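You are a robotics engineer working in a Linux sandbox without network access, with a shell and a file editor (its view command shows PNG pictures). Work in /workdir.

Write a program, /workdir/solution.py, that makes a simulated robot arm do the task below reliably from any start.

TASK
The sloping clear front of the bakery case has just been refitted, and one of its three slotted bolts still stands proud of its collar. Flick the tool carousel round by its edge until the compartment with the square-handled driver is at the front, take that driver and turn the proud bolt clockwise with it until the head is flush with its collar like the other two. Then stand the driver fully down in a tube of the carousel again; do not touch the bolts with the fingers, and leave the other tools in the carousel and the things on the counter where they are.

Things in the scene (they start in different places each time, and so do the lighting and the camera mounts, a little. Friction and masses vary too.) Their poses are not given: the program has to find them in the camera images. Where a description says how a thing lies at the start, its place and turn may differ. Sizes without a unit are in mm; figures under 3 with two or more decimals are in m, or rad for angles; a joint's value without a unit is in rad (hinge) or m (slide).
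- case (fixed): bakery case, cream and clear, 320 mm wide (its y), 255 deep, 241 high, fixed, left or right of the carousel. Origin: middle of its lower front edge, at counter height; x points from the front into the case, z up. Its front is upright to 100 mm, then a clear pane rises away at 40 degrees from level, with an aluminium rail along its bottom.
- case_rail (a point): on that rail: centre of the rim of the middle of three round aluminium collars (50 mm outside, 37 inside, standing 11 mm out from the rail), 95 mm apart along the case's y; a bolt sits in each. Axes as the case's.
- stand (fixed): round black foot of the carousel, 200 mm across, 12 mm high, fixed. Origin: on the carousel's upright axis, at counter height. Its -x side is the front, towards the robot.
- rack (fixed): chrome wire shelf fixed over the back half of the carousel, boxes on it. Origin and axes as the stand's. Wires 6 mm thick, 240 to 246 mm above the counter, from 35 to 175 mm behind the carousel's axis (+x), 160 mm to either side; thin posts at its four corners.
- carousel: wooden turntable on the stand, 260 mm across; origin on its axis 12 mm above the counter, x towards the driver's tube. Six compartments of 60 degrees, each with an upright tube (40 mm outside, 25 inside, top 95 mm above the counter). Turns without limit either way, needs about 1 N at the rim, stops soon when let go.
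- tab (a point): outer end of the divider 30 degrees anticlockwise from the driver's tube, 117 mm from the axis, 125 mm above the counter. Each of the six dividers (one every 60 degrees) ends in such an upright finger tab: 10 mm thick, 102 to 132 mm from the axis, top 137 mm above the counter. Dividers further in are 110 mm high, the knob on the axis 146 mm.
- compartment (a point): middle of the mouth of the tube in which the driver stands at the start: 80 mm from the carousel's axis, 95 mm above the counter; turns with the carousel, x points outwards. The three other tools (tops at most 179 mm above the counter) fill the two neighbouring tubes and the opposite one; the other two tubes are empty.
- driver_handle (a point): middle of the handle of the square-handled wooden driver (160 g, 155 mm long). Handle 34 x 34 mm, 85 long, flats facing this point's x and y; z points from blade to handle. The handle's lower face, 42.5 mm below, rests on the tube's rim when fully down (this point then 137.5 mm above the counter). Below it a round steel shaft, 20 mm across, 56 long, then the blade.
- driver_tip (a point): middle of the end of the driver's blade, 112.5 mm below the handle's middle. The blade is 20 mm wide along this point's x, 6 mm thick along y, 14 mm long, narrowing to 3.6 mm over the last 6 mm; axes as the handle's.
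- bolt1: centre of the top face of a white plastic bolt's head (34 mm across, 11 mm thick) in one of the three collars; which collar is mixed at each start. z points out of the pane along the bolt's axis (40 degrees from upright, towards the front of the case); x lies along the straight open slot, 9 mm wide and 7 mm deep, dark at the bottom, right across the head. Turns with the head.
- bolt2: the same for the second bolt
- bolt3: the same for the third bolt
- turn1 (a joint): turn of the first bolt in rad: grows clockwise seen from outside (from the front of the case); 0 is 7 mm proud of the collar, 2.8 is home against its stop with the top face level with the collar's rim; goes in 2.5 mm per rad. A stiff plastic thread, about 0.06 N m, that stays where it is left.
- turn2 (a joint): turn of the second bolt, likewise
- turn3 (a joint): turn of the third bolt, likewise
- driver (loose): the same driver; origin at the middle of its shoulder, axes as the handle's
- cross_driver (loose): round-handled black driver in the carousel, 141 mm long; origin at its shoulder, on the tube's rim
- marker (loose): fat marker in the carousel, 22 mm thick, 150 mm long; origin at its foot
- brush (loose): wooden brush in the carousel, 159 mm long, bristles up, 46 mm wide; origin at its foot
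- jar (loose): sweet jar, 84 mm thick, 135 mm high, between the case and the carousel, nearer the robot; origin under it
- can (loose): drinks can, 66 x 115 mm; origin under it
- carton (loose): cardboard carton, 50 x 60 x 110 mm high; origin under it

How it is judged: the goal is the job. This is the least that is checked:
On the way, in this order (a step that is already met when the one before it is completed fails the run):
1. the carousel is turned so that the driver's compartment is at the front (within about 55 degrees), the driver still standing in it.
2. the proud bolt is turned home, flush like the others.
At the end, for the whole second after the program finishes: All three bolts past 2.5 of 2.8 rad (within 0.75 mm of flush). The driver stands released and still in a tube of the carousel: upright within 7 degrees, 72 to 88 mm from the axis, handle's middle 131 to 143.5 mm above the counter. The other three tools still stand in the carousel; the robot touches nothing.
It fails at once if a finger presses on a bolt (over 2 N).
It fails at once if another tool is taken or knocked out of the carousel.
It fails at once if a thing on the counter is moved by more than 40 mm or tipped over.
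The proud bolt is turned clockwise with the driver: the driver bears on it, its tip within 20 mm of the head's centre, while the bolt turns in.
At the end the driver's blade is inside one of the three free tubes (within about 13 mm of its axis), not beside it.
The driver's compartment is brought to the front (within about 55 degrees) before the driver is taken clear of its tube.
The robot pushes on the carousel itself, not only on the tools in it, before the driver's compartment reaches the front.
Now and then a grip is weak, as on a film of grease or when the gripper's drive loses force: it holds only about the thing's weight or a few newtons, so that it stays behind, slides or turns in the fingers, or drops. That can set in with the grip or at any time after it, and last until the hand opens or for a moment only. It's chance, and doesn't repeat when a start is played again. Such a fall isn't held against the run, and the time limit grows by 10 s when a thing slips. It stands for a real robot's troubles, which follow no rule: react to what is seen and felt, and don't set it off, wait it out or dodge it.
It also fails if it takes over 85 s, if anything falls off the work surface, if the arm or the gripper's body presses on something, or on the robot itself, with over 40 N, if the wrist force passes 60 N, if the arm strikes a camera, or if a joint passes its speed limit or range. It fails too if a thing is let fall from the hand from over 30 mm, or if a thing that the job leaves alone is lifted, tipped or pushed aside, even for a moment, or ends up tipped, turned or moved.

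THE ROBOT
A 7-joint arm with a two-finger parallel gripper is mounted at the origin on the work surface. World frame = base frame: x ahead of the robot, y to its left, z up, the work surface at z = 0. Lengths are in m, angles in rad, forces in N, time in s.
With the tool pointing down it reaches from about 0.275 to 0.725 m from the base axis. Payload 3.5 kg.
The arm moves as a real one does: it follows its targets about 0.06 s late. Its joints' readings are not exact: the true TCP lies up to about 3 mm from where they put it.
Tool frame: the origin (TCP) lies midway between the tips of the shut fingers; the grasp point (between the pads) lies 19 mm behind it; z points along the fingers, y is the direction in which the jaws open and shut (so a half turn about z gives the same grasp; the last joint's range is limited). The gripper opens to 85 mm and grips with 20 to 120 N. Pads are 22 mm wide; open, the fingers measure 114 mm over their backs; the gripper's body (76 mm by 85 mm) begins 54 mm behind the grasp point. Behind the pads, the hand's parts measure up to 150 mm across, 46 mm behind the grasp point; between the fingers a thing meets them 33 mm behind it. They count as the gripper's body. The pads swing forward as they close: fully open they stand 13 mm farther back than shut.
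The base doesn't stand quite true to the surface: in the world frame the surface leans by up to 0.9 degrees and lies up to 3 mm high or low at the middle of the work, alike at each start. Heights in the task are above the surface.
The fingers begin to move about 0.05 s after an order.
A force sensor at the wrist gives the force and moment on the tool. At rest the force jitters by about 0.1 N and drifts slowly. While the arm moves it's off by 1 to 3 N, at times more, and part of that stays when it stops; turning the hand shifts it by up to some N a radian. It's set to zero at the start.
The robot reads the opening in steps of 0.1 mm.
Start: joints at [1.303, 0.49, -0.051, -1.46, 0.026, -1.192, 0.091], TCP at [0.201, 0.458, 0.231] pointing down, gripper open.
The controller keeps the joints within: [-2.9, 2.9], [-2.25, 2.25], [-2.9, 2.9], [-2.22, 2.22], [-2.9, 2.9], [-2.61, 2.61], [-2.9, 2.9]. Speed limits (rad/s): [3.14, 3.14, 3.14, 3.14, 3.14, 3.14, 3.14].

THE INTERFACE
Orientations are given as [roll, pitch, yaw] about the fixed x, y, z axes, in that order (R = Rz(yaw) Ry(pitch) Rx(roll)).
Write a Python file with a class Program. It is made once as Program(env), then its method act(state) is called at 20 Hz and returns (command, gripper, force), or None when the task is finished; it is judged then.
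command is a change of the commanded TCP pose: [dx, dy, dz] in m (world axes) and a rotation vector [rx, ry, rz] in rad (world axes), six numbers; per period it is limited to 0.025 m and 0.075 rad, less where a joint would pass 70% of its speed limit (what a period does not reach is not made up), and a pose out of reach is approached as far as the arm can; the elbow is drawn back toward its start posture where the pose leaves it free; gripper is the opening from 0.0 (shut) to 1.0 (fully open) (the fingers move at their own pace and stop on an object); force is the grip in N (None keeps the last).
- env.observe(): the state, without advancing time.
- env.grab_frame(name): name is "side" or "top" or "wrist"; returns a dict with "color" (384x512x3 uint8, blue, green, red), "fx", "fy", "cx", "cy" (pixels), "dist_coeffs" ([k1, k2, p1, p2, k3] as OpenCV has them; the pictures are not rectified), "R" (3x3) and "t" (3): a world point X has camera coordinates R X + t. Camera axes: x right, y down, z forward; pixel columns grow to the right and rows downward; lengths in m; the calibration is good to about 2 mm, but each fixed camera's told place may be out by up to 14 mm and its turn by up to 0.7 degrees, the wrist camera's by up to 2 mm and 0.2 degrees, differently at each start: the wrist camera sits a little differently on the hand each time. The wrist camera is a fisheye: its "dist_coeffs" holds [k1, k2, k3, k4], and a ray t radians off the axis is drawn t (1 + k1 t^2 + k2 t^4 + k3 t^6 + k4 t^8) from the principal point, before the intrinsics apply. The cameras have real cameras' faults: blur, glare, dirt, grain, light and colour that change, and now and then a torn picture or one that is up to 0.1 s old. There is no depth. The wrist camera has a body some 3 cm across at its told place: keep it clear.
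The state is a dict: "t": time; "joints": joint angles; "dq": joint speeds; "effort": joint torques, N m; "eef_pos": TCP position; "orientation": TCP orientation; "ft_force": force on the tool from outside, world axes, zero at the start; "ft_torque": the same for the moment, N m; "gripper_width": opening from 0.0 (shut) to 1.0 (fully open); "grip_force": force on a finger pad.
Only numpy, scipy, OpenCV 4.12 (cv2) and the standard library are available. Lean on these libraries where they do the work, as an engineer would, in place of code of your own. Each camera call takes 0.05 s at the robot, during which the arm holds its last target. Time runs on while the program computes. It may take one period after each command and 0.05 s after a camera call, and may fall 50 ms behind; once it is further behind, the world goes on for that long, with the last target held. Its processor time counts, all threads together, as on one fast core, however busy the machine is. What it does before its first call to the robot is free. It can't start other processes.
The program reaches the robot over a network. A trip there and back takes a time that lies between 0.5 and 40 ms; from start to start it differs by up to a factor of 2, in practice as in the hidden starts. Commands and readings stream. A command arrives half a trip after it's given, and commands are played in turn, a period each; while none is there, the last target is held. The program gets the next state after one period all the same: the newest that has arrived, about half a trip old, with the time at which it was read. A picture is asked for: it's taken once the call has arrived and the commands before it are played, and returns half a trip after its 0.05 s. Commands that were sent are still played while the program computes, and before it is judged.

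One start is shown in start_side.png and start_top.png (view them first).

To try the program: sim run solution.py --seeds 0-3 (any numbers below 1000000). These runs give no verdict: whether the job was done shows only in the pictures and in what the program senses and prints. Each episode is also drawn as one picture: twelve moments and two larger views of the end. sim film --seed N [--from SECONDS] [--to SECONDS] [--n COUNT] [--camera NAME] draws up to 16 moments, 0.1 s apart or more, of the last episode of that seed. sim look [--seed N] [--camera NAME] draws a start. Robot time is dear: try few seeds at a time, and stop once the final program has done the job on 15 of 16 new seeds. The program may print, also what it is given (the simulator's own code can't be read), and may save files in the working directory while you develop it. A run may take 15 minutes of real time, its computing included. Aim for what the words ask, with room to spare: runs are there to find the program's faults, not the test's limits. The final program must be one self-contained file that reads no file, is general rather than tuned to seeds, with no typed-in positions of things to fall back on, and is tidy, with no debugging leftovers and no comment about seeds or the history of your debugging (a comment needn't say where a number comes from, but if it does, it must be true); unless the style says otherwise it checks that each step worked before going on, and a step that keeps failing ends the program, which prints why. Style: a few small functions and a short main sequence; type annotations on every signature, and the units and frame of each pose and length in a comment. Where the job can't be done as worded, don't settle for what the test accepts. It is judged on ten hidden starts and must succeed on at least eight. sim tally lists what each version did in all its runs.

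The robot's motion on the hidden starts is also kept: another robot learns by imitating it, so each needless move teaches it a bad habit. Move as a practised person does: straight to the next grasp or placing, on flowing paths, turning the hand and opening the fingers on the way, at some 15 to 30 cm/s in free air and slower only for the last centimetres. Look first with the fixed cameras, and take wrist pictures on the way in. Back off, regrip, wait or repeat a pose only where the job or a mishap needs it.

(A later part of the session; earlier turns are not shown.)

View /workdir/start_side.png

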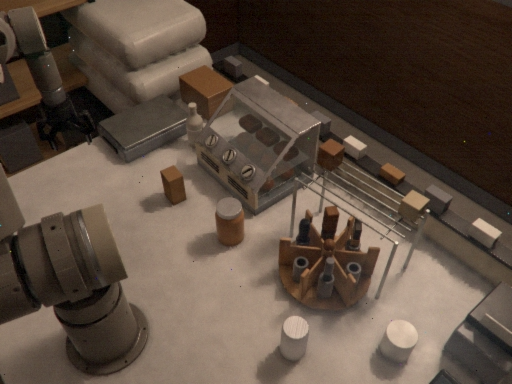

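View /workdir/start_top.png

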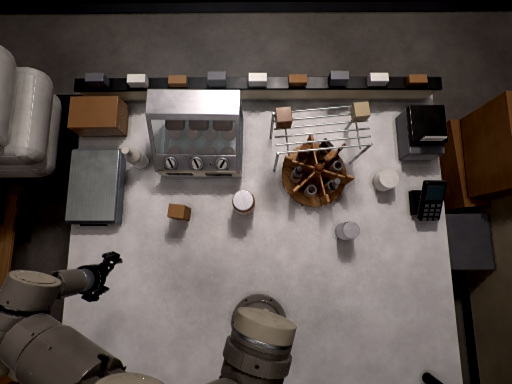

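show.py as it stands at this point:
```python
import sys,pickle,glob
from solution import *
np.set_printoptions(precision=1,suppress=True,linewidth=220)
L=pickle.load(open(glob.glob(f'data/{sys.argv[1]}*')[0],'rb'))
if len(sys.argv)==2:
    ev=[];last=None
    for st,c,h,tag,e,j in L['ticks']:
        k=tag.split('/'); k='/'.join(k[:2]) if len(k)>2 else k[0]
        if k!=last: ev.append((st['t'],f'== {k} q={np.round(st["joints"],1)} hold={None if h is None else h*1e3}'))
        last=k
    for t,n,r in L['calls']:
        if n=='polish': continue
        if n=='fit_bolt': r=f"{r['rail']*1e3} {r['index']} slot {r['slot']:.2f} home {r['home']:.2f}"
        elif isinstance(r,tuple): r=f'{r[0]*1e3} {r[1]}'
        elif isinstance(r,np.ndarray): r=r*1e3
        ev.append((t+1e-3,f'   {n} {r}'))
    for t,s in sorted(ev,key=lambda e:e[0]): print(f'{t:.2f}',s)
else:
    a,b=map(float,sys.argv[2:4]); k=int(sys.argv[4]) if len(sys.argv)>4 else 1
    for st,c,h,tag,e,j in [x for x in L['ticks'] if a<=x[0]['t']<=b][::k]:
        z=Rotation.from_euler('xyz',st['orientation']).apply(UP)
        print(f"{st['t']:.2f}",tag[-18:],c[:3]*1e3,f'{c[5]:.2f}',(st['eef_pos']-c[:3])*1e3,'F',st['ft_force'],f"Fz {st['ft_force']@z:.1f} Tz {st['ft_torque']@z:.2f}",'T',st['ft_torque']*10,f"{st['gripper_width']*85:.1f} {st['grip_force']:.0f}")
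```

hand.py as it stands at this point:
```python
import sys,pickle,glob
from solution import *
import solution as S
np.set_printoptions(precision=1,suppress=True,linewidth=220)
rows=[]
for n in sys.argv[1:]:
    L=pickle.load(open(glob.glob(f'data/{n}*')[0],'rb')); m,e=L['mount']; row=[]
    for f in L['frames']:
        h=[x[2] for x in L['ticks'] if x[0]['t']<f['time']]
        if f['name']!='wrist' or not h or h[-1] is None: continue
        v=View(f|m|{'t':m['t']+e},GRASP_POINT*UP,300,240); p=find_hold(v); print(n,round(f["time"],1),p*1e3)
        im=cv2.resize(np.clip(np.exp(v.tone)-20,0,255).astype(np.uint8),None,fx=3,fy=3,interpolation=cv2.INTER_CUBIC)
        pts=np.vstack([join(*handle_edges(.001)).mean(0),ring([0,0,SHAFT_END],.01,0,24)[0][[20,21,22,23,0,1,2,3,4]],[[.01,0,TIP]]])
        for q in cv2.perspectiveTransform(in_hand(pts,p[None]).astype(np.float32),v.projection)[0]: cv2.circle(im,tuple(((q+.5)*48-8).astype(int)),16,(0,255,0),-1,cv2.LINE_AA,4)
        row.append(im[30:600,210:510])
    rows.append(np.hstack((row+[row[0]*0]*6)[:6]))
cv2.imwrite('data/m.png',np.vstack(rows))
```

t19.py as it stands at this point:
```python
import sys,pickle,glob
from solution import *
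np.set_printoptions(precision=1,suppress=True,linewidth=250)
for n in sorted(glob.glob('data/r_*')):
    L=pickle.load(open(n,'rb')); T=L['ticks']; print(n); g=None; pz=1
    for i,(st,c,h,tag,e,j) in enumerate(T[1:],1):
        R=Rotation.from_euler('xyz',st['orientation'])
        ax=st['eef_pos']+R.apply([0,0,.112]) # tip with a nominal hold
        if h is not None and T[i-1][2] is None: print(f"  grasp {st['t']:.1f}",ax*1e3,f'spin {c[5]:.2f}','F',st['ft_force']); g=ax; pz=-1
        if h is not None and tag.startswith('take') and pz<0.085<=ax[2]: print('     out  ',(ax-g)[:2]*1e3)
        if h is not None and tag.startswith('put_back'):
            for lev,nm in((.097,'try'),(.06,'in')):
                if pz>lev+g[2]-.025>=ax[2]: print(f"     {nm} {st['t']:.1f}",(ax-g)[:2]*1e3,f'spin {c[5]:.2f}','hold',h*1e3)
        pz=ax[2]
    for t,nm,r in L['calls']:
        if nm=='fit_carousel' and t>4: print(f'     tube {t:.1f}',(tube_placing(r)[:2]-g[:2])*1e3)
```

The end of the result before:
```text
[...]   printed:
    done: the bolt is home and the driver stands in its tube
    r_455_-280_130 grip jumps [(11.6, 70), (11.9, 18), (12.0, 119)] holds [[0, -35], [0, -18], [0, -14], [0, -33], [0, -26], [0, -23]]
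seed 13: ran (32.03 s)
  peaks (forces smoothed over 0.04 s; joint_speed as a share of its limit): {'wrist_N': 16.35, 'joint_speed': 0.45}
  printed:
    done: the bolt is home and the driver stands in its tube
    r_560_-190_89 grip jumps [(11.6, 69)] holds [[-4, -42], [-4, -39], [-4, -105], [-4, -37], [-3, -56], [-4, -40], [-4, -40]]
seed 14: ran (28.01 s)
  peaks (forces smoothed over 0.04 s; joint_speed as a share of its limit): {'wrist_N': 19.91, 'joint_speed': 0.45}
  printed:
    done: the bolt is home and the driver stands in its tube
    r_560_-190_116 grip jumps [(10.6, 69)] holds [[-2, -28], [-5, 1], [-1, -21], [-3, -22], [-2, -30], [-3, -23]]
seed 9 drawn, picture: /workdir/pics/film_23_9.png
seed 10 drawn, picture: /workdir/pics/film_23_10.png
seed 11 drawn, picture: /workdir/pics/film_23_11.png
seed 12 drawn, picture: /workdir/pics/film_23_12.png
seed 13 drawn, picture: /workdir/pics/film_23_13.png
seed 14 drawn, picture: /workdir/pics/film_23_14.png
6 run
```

```bash
cd /workdir && python3 t19.py; python3 show.py r_560_-190_89; python3 hand.py r_560_-190_89 r_565_140 r_495_165 2>&1 | tail
```

View /workdir/pics/film_23_13.png

View /workdir/data/m.png

```text
data/r_455_-280_130.pkl
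  grasp 11.6 [ 381.7 -312.5   16.8] spin 0.41 F [-0.3  0.4 -0.8]
     tube 10.4 [-0.2  2.9]
     tube 23.3 [-0.1 -0.2]
     tube 27.1 [ 1.1 -2.3]
data/r_495_165_188.pkl
  grasp 9.1 [432.1 191.5  20.7] spin 0.41 F [-1.1 -0.1  7. ]
     tube 7.8 [-1.5 -2.5]
     tube 22.4 [-1.3  0.3]
     tube 26.2 [-1.   0.6]
data/r_515_-265_176.pkl
  grasp 10.8 [ 432.5 -297.1   17.5] spin -0.07 F [-1.2 -0.9 -0.7]
     tube 9.6 [-1.3  4.6]
     tube 22.7 [0.3 1.2]
     tube 26.5 [ 0.6 -0.7]
data/r_560_-190_116.pkl
  grasp 10.6 [ 490.4 -225.6   17.5] spin 0.21 F [-0.6 -0.1 -0.4]
     tube 9.4 [-0.1  2.9]
     tube 22.9 [0.6 0.9]
     tube 26.6 [ 1.2 -0.2]
data/r_560_-190_89.pkl
  grasp 11.6 [ 476.2 -183.9   18.1] spin -0.68 F [ 0.7  0.8 -1. ]
     tube 10.4 [-1.9 -2.5]
     tube 26.1 [-0.6  1. ]
     tube 30.6 [-0.1  0.1]
data/r_565_140_132.pkl
  grasp 8.0 [496.3 126.2  20.6] spin -0.25 F [-0.5  0.1 -0.4]
     tube 6.8 [-0.9  0.6]
     tube 20.0 [-1.3  0.9]
     tube 24.9 [-1.   0.9]
0.06 == bring_to_front/approach_carousel q=[ 1.3  0.5 -0.  -1.5  0.  -1.2  0.1] hold=None
0.06    spot_carousel [ 560. -190.    0.    0.]
0.06    odd_one_out 1
3.08 == bring_to_front/flick q=[-0.1  0.5 -0.4 -1.6  0.2 -1.1 -0.5] hold=None
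3.08    fit_fingertips [-0.5  0.   0. ]
3.08    fit_carousel [ 553.1 -203.6   -5.9  -11.2]
3.08    face_driver [ 553.1 -203.6   -5.9  -11.2]
3.08    fit_rack_yaw -0.03999999999999998
3.08    fit_handle [ 633.5 -206.2   -5.9 -334.5] True
8.65 == bring_to_front/visit_driver q=[-0.6  0.7  0.2 -1.3 -0.1 -1.1 -1.5] hold=None
10.40 == use_driver/take_driver q=[-0.1  0.6 -0.2 -1.4  0.1 -1.1  0.2] hold=None
10.40    fit_carousel [ 552.1 -205.    -6.  2907.7]
10.40    fit_handle [ 475.5 -184.4   -5.9 2461.7] True
11.37 == use_driver q=[-0.2  0.7 -0.2 -1.5  0.1 -1.   0.3] hold=None
11.62 == use_driver/take_driver q=[-0.2  0.7 -0.2 -1.5  0.1 -1.   0.3] hold=[0. 0.]
12.02    find_hold [ -3.7 -41.6]
12.44 == use_driver/drive_bolt q=[-0.2  0.5 -0.1 -1.4  0.1 -1.2  0.4] hold=[ -0.9 -10.4]
14.04    find_hold [ -3.8 -38.9]
15.51    odd_one_out 1
15.51    fit_bolt [613.1 235.8 134.2 -96.6] 1 slot 2.49 home 0.32
15.51    find_hold [  -4.  -104.8]
18.58    fit_bolt [ 614.9  236.1  132.7 -103.9] 1 slot 2.13 home 0.30
18.58    find_hold [ -4.1 -37.3]
23.39 == use_driver/put_back q=[ 1.3  0.7 -0.8 -1.7  0.1 -0.5  0.7] hold=[ -3.7 -46.5]
23.39    fit_bolt [613.7 235.1 135.2 -94.5] 1 slot 0.40 home 0.33
23.39    find_hold [ -3.2 -55.7]
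25.17    find_hold [ -3.5 -40. ]
26.08    fit_carousel [ 552.7 -204.1   -7.6 2874.5]
26.08    find_hold [ -3.6 -39.9]
30.10 == visit_driver q=[-0.2  0.6 -0.1 -1.6  0.1 -0.9 -0.4] hold=None
30.65 ==  q=[-0.2  0.6 -0.1 -1.5  0.1 -1.1 -0.3] hold=None
30.65    fit_carousel [ 553.3 -204.6   -7.1 2878.2]
30.65    fit_handle [ 475.4 -184.6   -6.7 3153.9] True
r_565_140 16.9 [ -2.8 -21.3]
r_565_140 19.1 [ -2.7 -37. ]
r_565_140 20.0 [ -3.1 -43.5]
r_495_165 9.5 [ -3.8 -45.3]
r_495_165 10.7 [ -4.  -40.4]
r_495_165 11.9 [ -4.3 -23.6]
r_495_165 16.0 [ -4.4 -28.1]
r_495_165 19.6 [ -4.5 -29.8]
r_495_165 21.5 [ -3.9 -37.1]
r_495_165 22.4 [ -3.9 -23.5]
```

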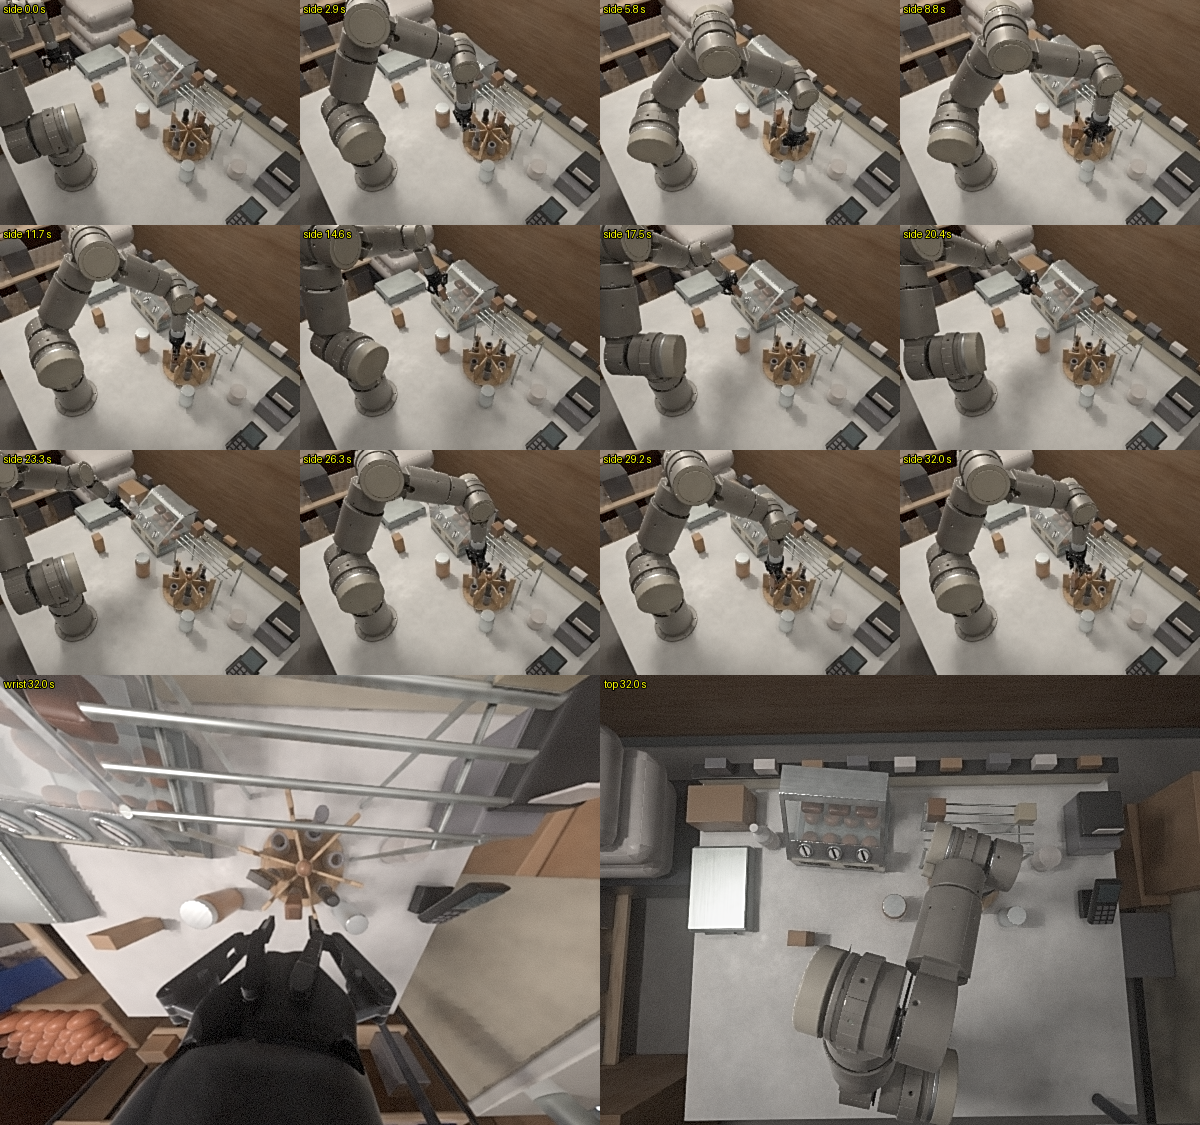

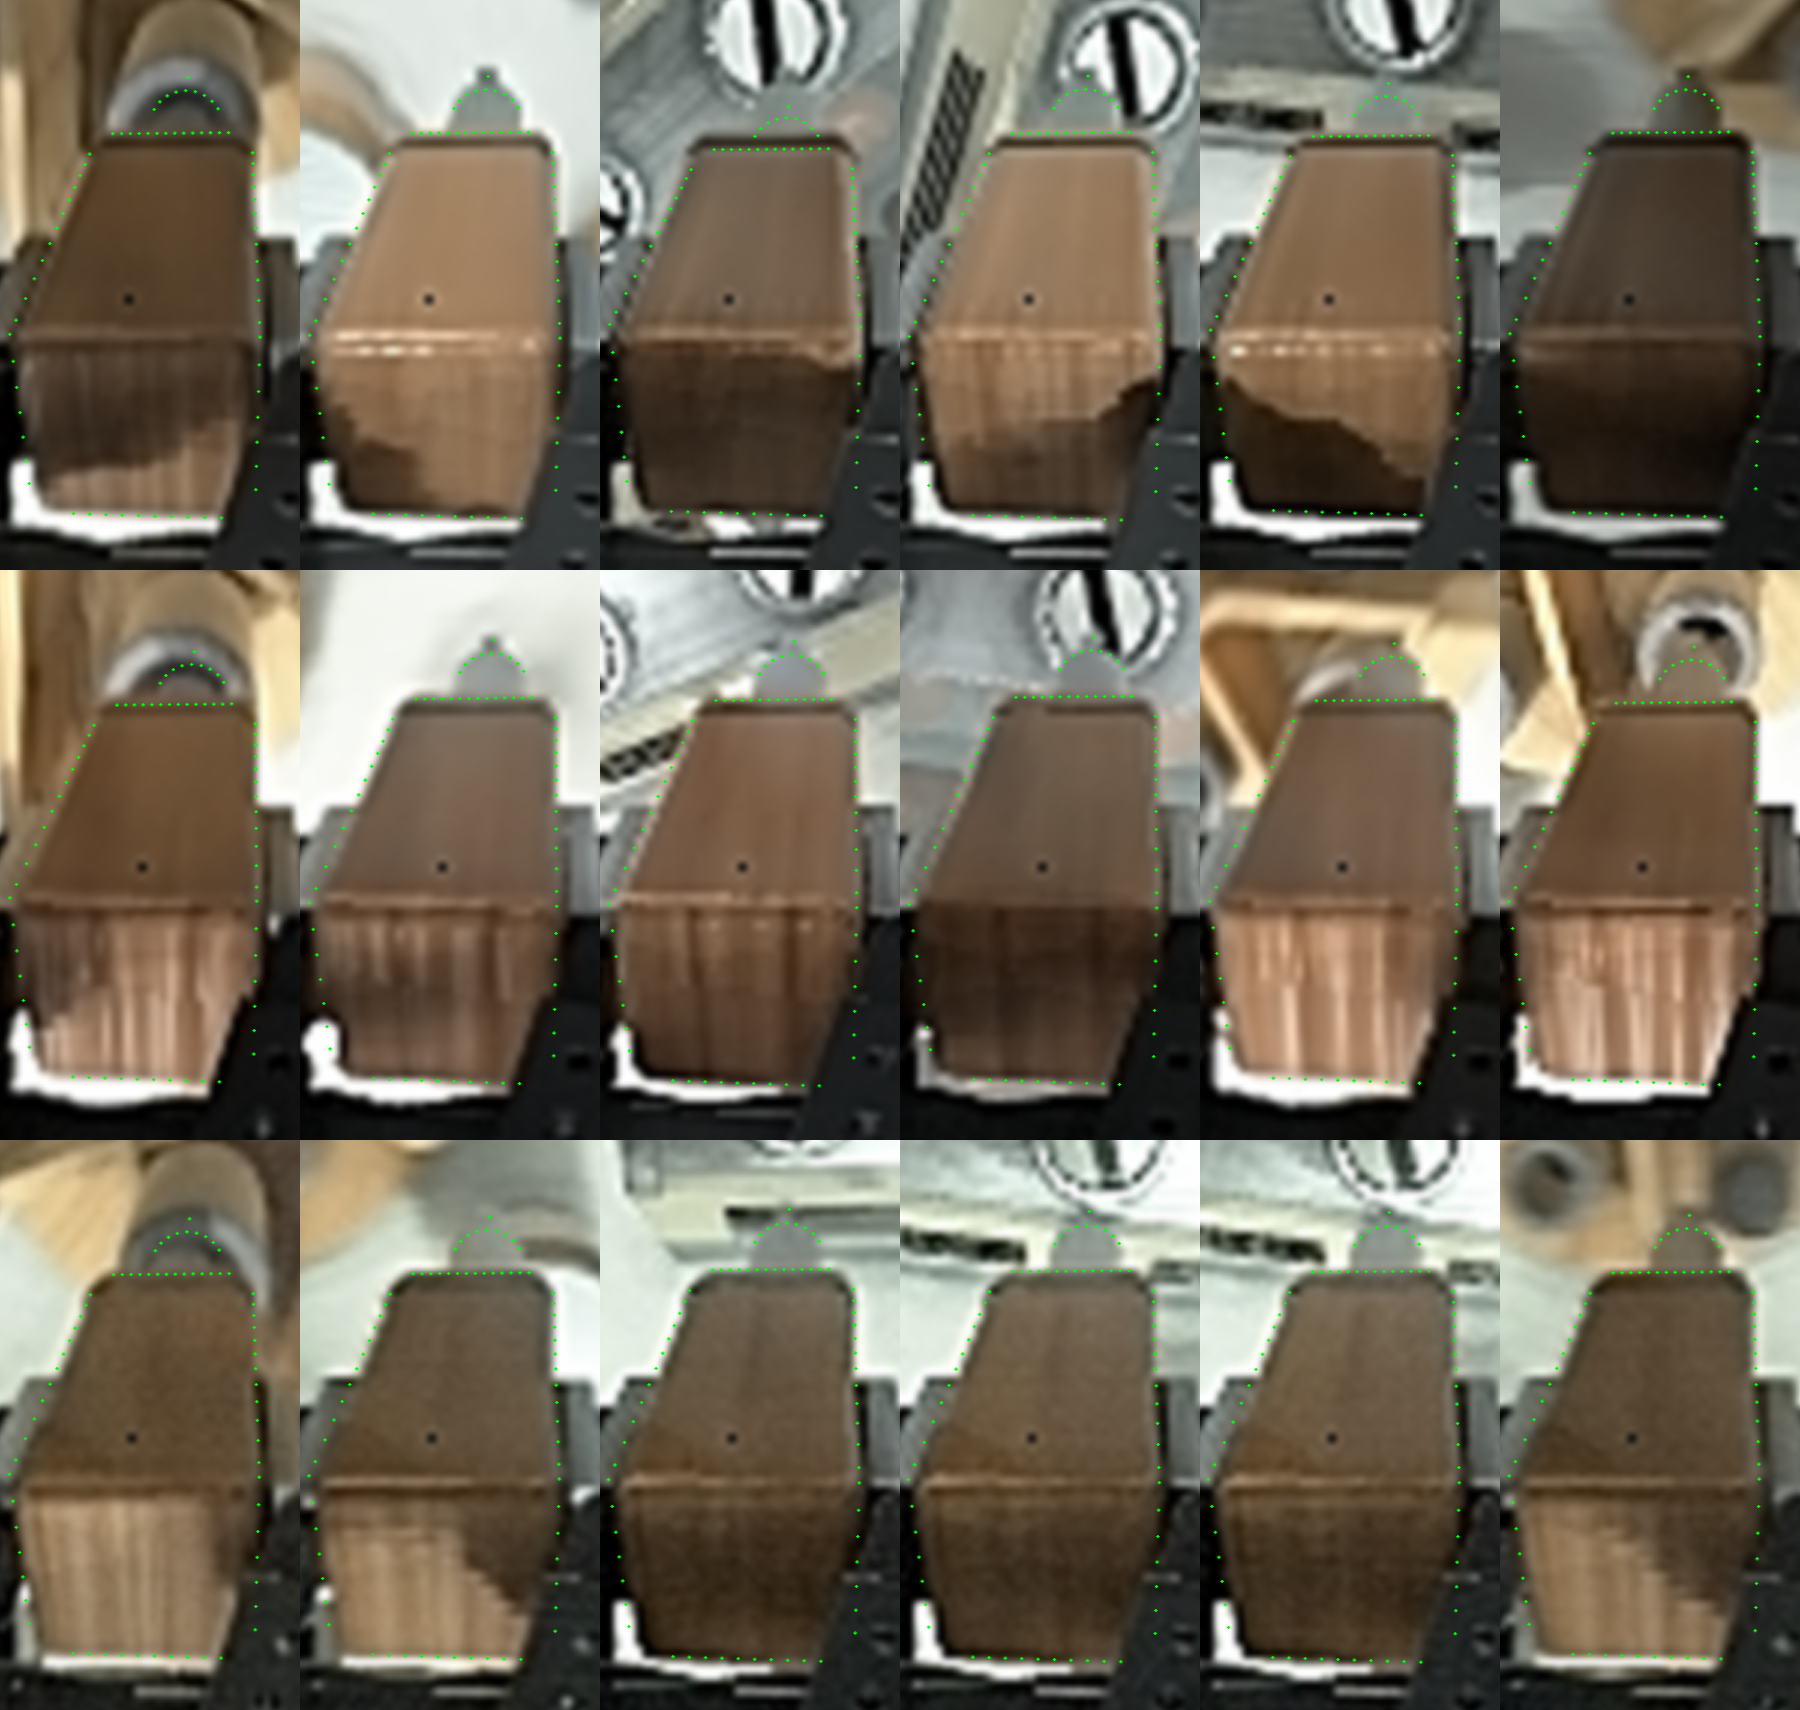

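```bash
cd /workdir && sed -i "s/tag.startswith('take')/'take' in tag/; s/tag.startswith('put_back')/'put_back' in tag/; s/((.097,'try')/((.099,'try')/" t19.py && python3 t19.py; python3 show.py r_495_165 | tail -14;  python3 show.py r_495_165 12 19.6 3 | cut -c1-170
```

```text
data/r_455_-280_130.pkl
  grasp 11.6 [ 381.7 -312.5   16.8] spin 0.41 F [-0.3  0.4 -0.8]
     out   [-1.8  1.5]
     try 24.2 [ 2.7 -0. ] spin 0.06 hold [  0.  -16.4]
     in 25.3 [ 2.4 -0.2] spin 0.06 hold [  0.  -16.4]
     tube 10.4 [-0.2  2.9]
     tube 23.3 [-0.1 -0.2]
     tube 27.1 [ 1.1 -2.3]
data/r_495_165_188.pkl
  grasp 9.1 [432.1 191.5  20.7] spin 0.41 F [-1.1 -0.1  7. ]
     out   [-1.9 -1.2]
     try 23.2 [1.7 0.5] spin 0.07 hold [ -2.9 -22.8]
     in 24.4 [2.1 0.5] spin 0.07 hold [ -2.9 -22.8]
     tube 7.8 [-1.5 -2.5]
     tube 22.4 [-1.3  0.3]
     tube 26.2 [-1.   0.6]
data/r_515_-265_176.pkl
  grasp 10.8 [ 432.5 -297.1   17.5] spin -0.07 F [-1.2 -0.9 -0.7]
     out   [-2.3  1. ]
     try 23.5 [2.2 2.1] spin 0.23 hold [ -1.1 -17.3]
     in 24.6 [2.7 2. ] spin 0.23 hold [ -1.1 -17.3]
     tube 9.6 [-1.3  4.6]
     tube 22.7 [0.3 1.2]
     tube 26.5 [ 0.6 -0.7]
data/r_560_-190_116.pkl
  grasp 10.6 [ 490.4 -225.6   17.5] spin 0.21 F [-0.6 -0.1 -0.4]
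     out   [-1.8  1.4]
     try 23.6 [2.2 1.5] spin 0.20 hold [ -1.7 -13.5]
     in 24.8 [2.4 1.2] spin 0.20 hold [ -1.7 -13.5]
     tube 9.4 [-0.1  2.9]
     tube 22.9 [0.6 0.9]
     tube 26.6 [ 1.2 -0.2]
data/r_560_-190_89.pkl
  grasp 11.6 [ 476.2 -183.9   18.1] spin -0.68 F [ 0.7  0.8 -1. ]
     out   [-2.5  0.6]
     try 26.8 [4.8 1.4] spin 0.02 hold [ -3.6 -43.2]
     try 27.6 [2.1 1.1] spin 0.02 hold [ -3.6 -43.2]
     in 28.9 [2.4 0.2] spin 0.02 hold [ -3.6 -43.2]
     tube 10.4 [-1.9 -2.5]
     tube 26.1 [-0.6  1. ]
     tube 30.6 [-0.1  0.1]
data/r_565_140_132.pkl
  grasp 8.0 [496.3 126.2  20.6] spin -0.25 F [-0.5  0.1 -0.4]
     out   [-2.9 -1.5]
     try 20.7 [ 2.4 -1.5] spin -0.55 hold [ -2.8 -36.2]
     try 21.9 [1.3 0.2] spin -0.55 hold [ -2.8 -36.2]
     in 23.0 [0.5 0. ] spin -0.55 hold [ -2.8 -36.2]
     tube 6.8 [-0.9  0.6]
     tube 20.0 [-1.3  0.9]
     tube 24.9 [-1.   0.9]
11.92    fit_bolt [ 534.5 -266.3  130.1  -39.9] 1 slot 0.29 home 0.13
11.92    find_hold [ -4.3 -23.6]
16.03    fit_bolt [ 534.  -267.3  132.3  -24. ] 1 slot 0.33 home 0.06
16.03    find_hold [ -4.4 -28.1]
19.61 == use_driver/put_back q=[-0.6  0.2 -0.1 -1.8  0.6 -0.7 -1.2] hold=[ -2.6 -20.9]
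19.61    fit_bolt [ 533.3 -267.   133.8  -54.2] 1 slot 0.34 home 0.19
19.61    find_hold [ -4.5 -29.8]
21.48    find_hold [ -3.9 -37.1]
22.45    fit_carousel [ 506.2  165.    -2.9 2799.8]
22.45    find_hold [ -3.9 -23.5]
25.67 == visit_driver q=[ 0.6  0.5 -0.1 -1.7  0.  -0.9  0.4] hold=None
26.22 ==  q=[ 0.6  0.5 -0.1 -1.6  0.  -1.1  0.4] hold=None
26.22    fit_carousel [ 506.4  165.1   -3.3 2797.4]
26.22    fit_handle [ 433.1  190.7   -3.3 3259.4] True
12.03 olt/turn_bolt/feel [ 418.  -165.4  264.4] -0.06 [ 0.5  0.9 -0.3] F [-0.3  0.5 -0.9] Fz 0.6 Tz -0.01 T [0.4 6.6 0.1] 33.1 70
12.18 olt/turn_bolt/feel [ 421.9 -172.9  261.9] -0.03 [-3.3  7.4  0.6] F [-0.9  0.5 -1.2] Fz 0.5 Tz -0.02 T [0.4 6.6 0.2] 33.1 70
12.33 olt/turn_bolt/feel [ 429.4 -187.   257.2] 0.01 [-6.4 12.6  2. ] F [-0.6 -0.1 -1.2] Fz 0.7 Tz -0.01 T [0.6 6.7 0.2] 33.1 70
12.48 olt/turn_bolt/feel [ 437.2 -201.8  252.2] 0.06 [-6.  11.9  2.2] F [-0.9 -0.3 -1. ] Fz 0.4 Tz -0.02 T [0.3 6.5 0.2] 33.1 69
12.63 olt/turn_bolt/feel [ 445.1 -216.6  247.3] 0.10 [-6.2 11.3  2.2] F [-0.6 -0.  -1.5] Fz 0.9 Tz -0.02 T [0.2 6.7 0.2] 33.1 69
12.78 olt/turn_bolt/feel [ 452.9 -231.5  242.3] 0.15 [-6.1 11.3  2.5] F [-0.1  0.4 -1.7] Fz 1.4 Tz -0.01 T [0.2 6.5 0.1] 33.1 69
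12.93 olt/turn_bolt/feel [ 460.8 -246.3  237.3] 0.20 [-6.  11.3  2.7] F [-0.9 -0.3 -1.1] Fz 0.4 Tz -0.01 T [0.2 6.5 0.1] 33.1 69
13.08 olt/turn_bolt/feel [ 467.9 -259.   232.6] 0.24 [-5.3  9.3  2.5] F [-1.2 -0.5 -1. ] Fz 0.2 Tz -0.02 T [0.1 6.6 0.1] 33.1 69
13.23 olt/turn_bolt/feel [ 472.3 -263.5  228.7] 0.25 [-2.9  2.1  1.7] F [-1.  -0.4 -1.5] Fz 0.7 Tz -0.02 T [-0.4  6.6 -0.1] 33.1 69
13.38 olt/turn_bolt/feel [ 475.  -263.8  225.5] 0.25 [-1.8  0.3  2.4] F [-0.4 -0.3 -1.8] Fz 1.3 Tz -0.00 T [0.2 6.7 0. ] 33.1 69
13.53 olt/turn_bolt/feel [ 476.9 -263.8  223.3] 0.25 [-0.3 -0.2  3.3] F [-0.6 -0.  -1.1] Fz 0.6 Tz -0.01 T [0.3 6.6 0.1] 33.1 69
13.68 olt/turn_bolt/feel [ 478.3 -263.9  221.6] 0.25 [ 0.1 -0.7  3.2] F [-0.8 -0.1 -1.7] Fz 1.0 Tz -0.02 T [0.1 6.7 0.1] 33.1 69
13.83 olt/turn_bolt/feel [ 479.7 -264.   219.9] 0.25 [-0.4 -0.8  2.8] F [-1.1 -0.  -1.4] Fz 0.6 Tz -0.02 T [0.1 6.8 0.2] 33.1 69
13.98 olt/turn_bolt/feel [ 481.1 -264.   218.2] 0.25 [-1.1 -0.2  2.1] F [-0.2 -0.  -1.4] Fz 1.1 Tz -0.01 T [0.2 6.6 0.1] 33.1 69
14.13 olt/turn_bolt/feel [ 482.5 -264.1  216.5] 0.25 [-1.2 -0.1  1.9] F [-0.1  0.1 -1.3] Fz 1.0 Tz -0.00 T [0.3 6.6 0.1] 33.1 69
14.28 olt/turn_bolt/feel [ 483.9 -264.1  214.9] 0.25 [-1.5 -0.1  1.7] F [-0.6  0.6 -1.2] Fz 0.7 Tz -0.01 T [0.2 6.7 0.1] 33.1 69
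14.43 ive_bolt/turn_bolt [ 482.  -264.1  217.2] 0.18 [ 0.8 -0.4 -1.3] F [-6.2  1.8  6.8] Fz -9.1 Tz -0.03 T [5.  5.3 3.5] 33.1 71
14.58 ive_bolt/turn_bolt [ 482.4 -264.1  216.7] 0.09 [-2.1 -0.2 -0.7] F [-1.   0.  -0.9] Fz 0.2 Tz -0.01 T [0.3 6.8 0.2] 33.1 70
14.73 ive_bolt/turn_bolt [ 482.8 -264.2  216.2] 0.02 [-2.  -0.2 -0.7] F [-0.8  0.7 -1.5] Fz 0.8 Tz -0.01 T [0.4 6.7 0.3] 33.1 70
14.88 ive_bolt/turn_bolt [ 483.  -264.2  216. ] -0.04 [-1.9 -0.2 -0.9] F [-3.4  1.9  2.7] Fz -4.1 Tz -0.16 T [0.7 7.3 2.2] 33.1 70
15.03 olt/turn_bolt/move [ 482.9 -264.2  216.1] -0.05 [-1.8 -0.2 -1.1] F [-4.1  1.5  2.7] Fz -4.5 Tz -0.33 T [1.5 9.3 4.7] 33.1 70
15.18 olt/turn_bolt/move [ 481.2 -264.1  218.1] 0.02 [ 0.  -0.4 -3. ] F [-6.8  1.9  3.9] Fz -7.0 Tz -0.21 T [ 3.  13.9  4.1] 33.1 71
15.33 er/drive_bolt/move [ 473.9 -263.8  226.3] 0.06 [ 6.5 -0.2 -8.2] F [ 0.4  0.5 -2.5] Fz 2.3 Tz -0.02 T [0.2 6.3 0.2] 33.1 70
15.48 er/drive_bolt/move [ 458.  -263.6  239.7] 0.06 [ 14.    0.8 -11.2] F [-0.   0.2 -2.2] Fz 1.8 Tz -0.02 T [0.4 6.  0.4] 33.1 70
15.63 /drive_bolt/settle [ 439.  -263.4  253.3] 0.06 [14.1 -0.3 -8.9] F [ 0.8  0.4 -0.7] Fz 1.0 Tz -0.02 T [0.1 6.7 0.1] 33.1 70
15.78 /drive_bolt/settle [ 432.1 -263.4  258.2] 0.06 [ 3.1 -1.1 -0.4] F [-1.5 -0.9  0.2] Fz -1.0 Tz -0.01 T [0.2 7.  0.1] 33.1 70
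15.93 /drive_bolt/settle [ 431.9 -263.4  258.4] 0.06 [-0.8 -0.7  1.2] F [-0.1  0.5 -1.9] Fz 1.5 Tz 0.01 T [0.5 6.5 0.1] 33.1 70
16.16 olt/turn_bolt/feel [ 432.5 -263.4  257.9] 0.07 [-1.2  0.2  0.2] F [-0.1  0.3 -1.3] Fz 1.1 Tz -0.01 T [0.2 6.7 0.2] 33.1 70
16.31 olt/turn_bolt/feel [ 439.6 -263.8  253.3] 0.11 [-7.   0.9  3.7] F [-0.5  0.1 -0.5] Fz 0.1 Tz -0.00 T [0.3 6.9 0.1] 33.1 70
16.46 olt/turn_bolt/feel [ 453.  -264.6  244.5] 0.20 [-12.6   1.4   5.4] F [-2.2  0.6 -1.1] Fz -0.2 Tz -0.01 T [0.2 7.  0.1] 33.1 70
16.61 olt/turn_bolt/feel [ 465.4 -265.3  236. ] 0.28 [-10.4   1.4   4.6] F [-0.3  0.1 -1. ] Fz 0.7 Tz -0.02 T [0.  6.5 0.2] 33.1 70
16.76 olt/turn_bolt/feel [ 471.7 -265.6  230.8] 0.30 [-4.7  1.   1.7] F [-0.5  0.4 -1.7] Fz 1.1 Tz -0.02 T [-0.1  6.5  0.1] 33.1 70
16.91 olt/turn_bolt/feel [ 474.4 -265.7  227.6] 0.30 [-1.9 -0.1  2. ] F [-0.1  0.3 -1.1] Fz 0.8 Tz -0.01 T [-0.   6.5  0. ] 33.1 70
17.06 olt/turn_bolt/feel [ 476.3 -265.8  225.4] 0.30 [-1.  -0.9  2.6] F [-0.5 -0.7 -1.5] Fz 1.0 Tz -0.02 T [-0.   6.6  0.2] 33.1 70
17.21 olt/turn_bolt/feel [ 477.7 -265.8  223.7] 0.30 [-0.7 -0.9  2.2] F [-0.5 -0.6 -1.5] Fz 1.0 Tz -0.03 T [0.  6.6 0.3] 33.1 70
17.36 olt/turn_bolt/feel [ 479.1 -265.8  222. ] 0.30 [-0.7 -0.6  2.2] F [-0.6 -0.1 -1.5] Fz 1.0 Tz -0.02 T [0.  6.7 0.2] 33.1 70
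17.51 olt/turn_bolt/feel [ 480.5 -265.9  220.3] 0.30 [-0.7 -0.1  2. ] F [-0.2 -0.1 -1.7] Fz 1.3 Tz -0.02 T [0.1 6.7 0.2] 33.1 70
17.66 olt/turn_bolt/feel [ 481.9 -265.9  218.6] 0.30 [-0.7  0.1  1.8] F [-0.1 -0.3 -1.7] Fz 1.4 Tz -0.00 T [0.1 6.8 0. ] 33.1 70
17.81 olt/turn_bolt/feel [ 483.4 -265.9  217. ] 0.30 [-0.8  0.1  1.7] F [ 0.2 -0.  -1.1] Fz 1.0 Tz -0.01 T [-0.   6.6  0.1] 33.1 70
17.96 ive_bolt/turn_bolt [ 482.8 -265.9  217.6] 0.29 [ 0.9  0.  -0.7] F [-4.1  0.9  3.7] Fz -5.4 Tz -0.02 T [1.9 7.4 1.4] 33.1 70
18.11 ive_bolt/turn_bolt [ 482.6 -266.   217.9] 0.18 [ 1.2  0.4 -0.9] F [-3.3 -0.5  0.7] Fz -2.4 Tz -0.02 T [-0.4  8.1 -0.1] 33.1 70
18.26 ive_bolt/turn_bolt [ 483.1 -266.   217.3] 0.06 [1.  0.9 1.1] F [-0.4  2.  -1.8] Fz 1.2 Tz -0.03 T [3.7 6.8 2.7] 33.1 70
18.41 ive_bolt/turn_bolt [ 483.1 -266.   217.3] -0.01 [1.3 1.5 0.1] F [-5.6  3.5  5.9] Fz -8.0 Tz -0.10 T [9.4 7.  7.2] 33.1 71
18.56 olt/turn_bolt/move [ 482.9 -266.   217.6] -0.05 [1.6 1.6 0.1] F [-2.4  3.1  2.1] Fz -3.1 Tz -0.27 T [6.5 6.7 7.4] 33.1 70
18.71 olt/turn_bolt/move [ 482.2 -266.   218.4] -0.00 [ 2.2  1.6 -0.6] F [-1.5  4.1  1. ] Fz -1.7 Tz -0.29 T [8.3 5.1 8.8] 33.1 70
18.86 er/drive_bolt/move [ 477.2 -265.8  224.3] 0.06 [ 6.6  1.3 -5.8] F [ 1.6  3.8 -1.2] Fz 1.9 Tz -0.06 T [8.6 4.8 6.3] 33.1 70
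19.01 er/drive_bolt/move [ 464.1 -265.7  236.4] 0.07 [ 12.4  -0.  -10.3] F [-0.7 -0.1 -1.7] Fz 1.0 Tz -0.00 T [-0.3  6.5 -0.2] 33.1 70
19.16 /drive_bolt/settle [ 444.  -265.8  251.4] 0.07 [ 16.3   0.2 -10.8] F [-0.5  0.9 -0.5] Fz 0.1 Tz -0.01 T [0.  6.4 0. ] 33.1 70
19.31 /drive_bolt/settle [ 432.4 -265.9  259.7] 0.07 [ 6.9 -0.9 -3.5] F [-0.5 -0.2  0. ] Fz -0.3 Tz -0.00 T [0.3 7.  0.1] 33.1 70
19.46 /drive_bolt/settle [ 431.3 -265.9  260.5] 0.07 [-0.5 -0.9  1.6] F [-1.3  0.5 -0.7] Fz -0.1 Tz -0.01 T [0.1 6.8 0.1] 33.1 70
```

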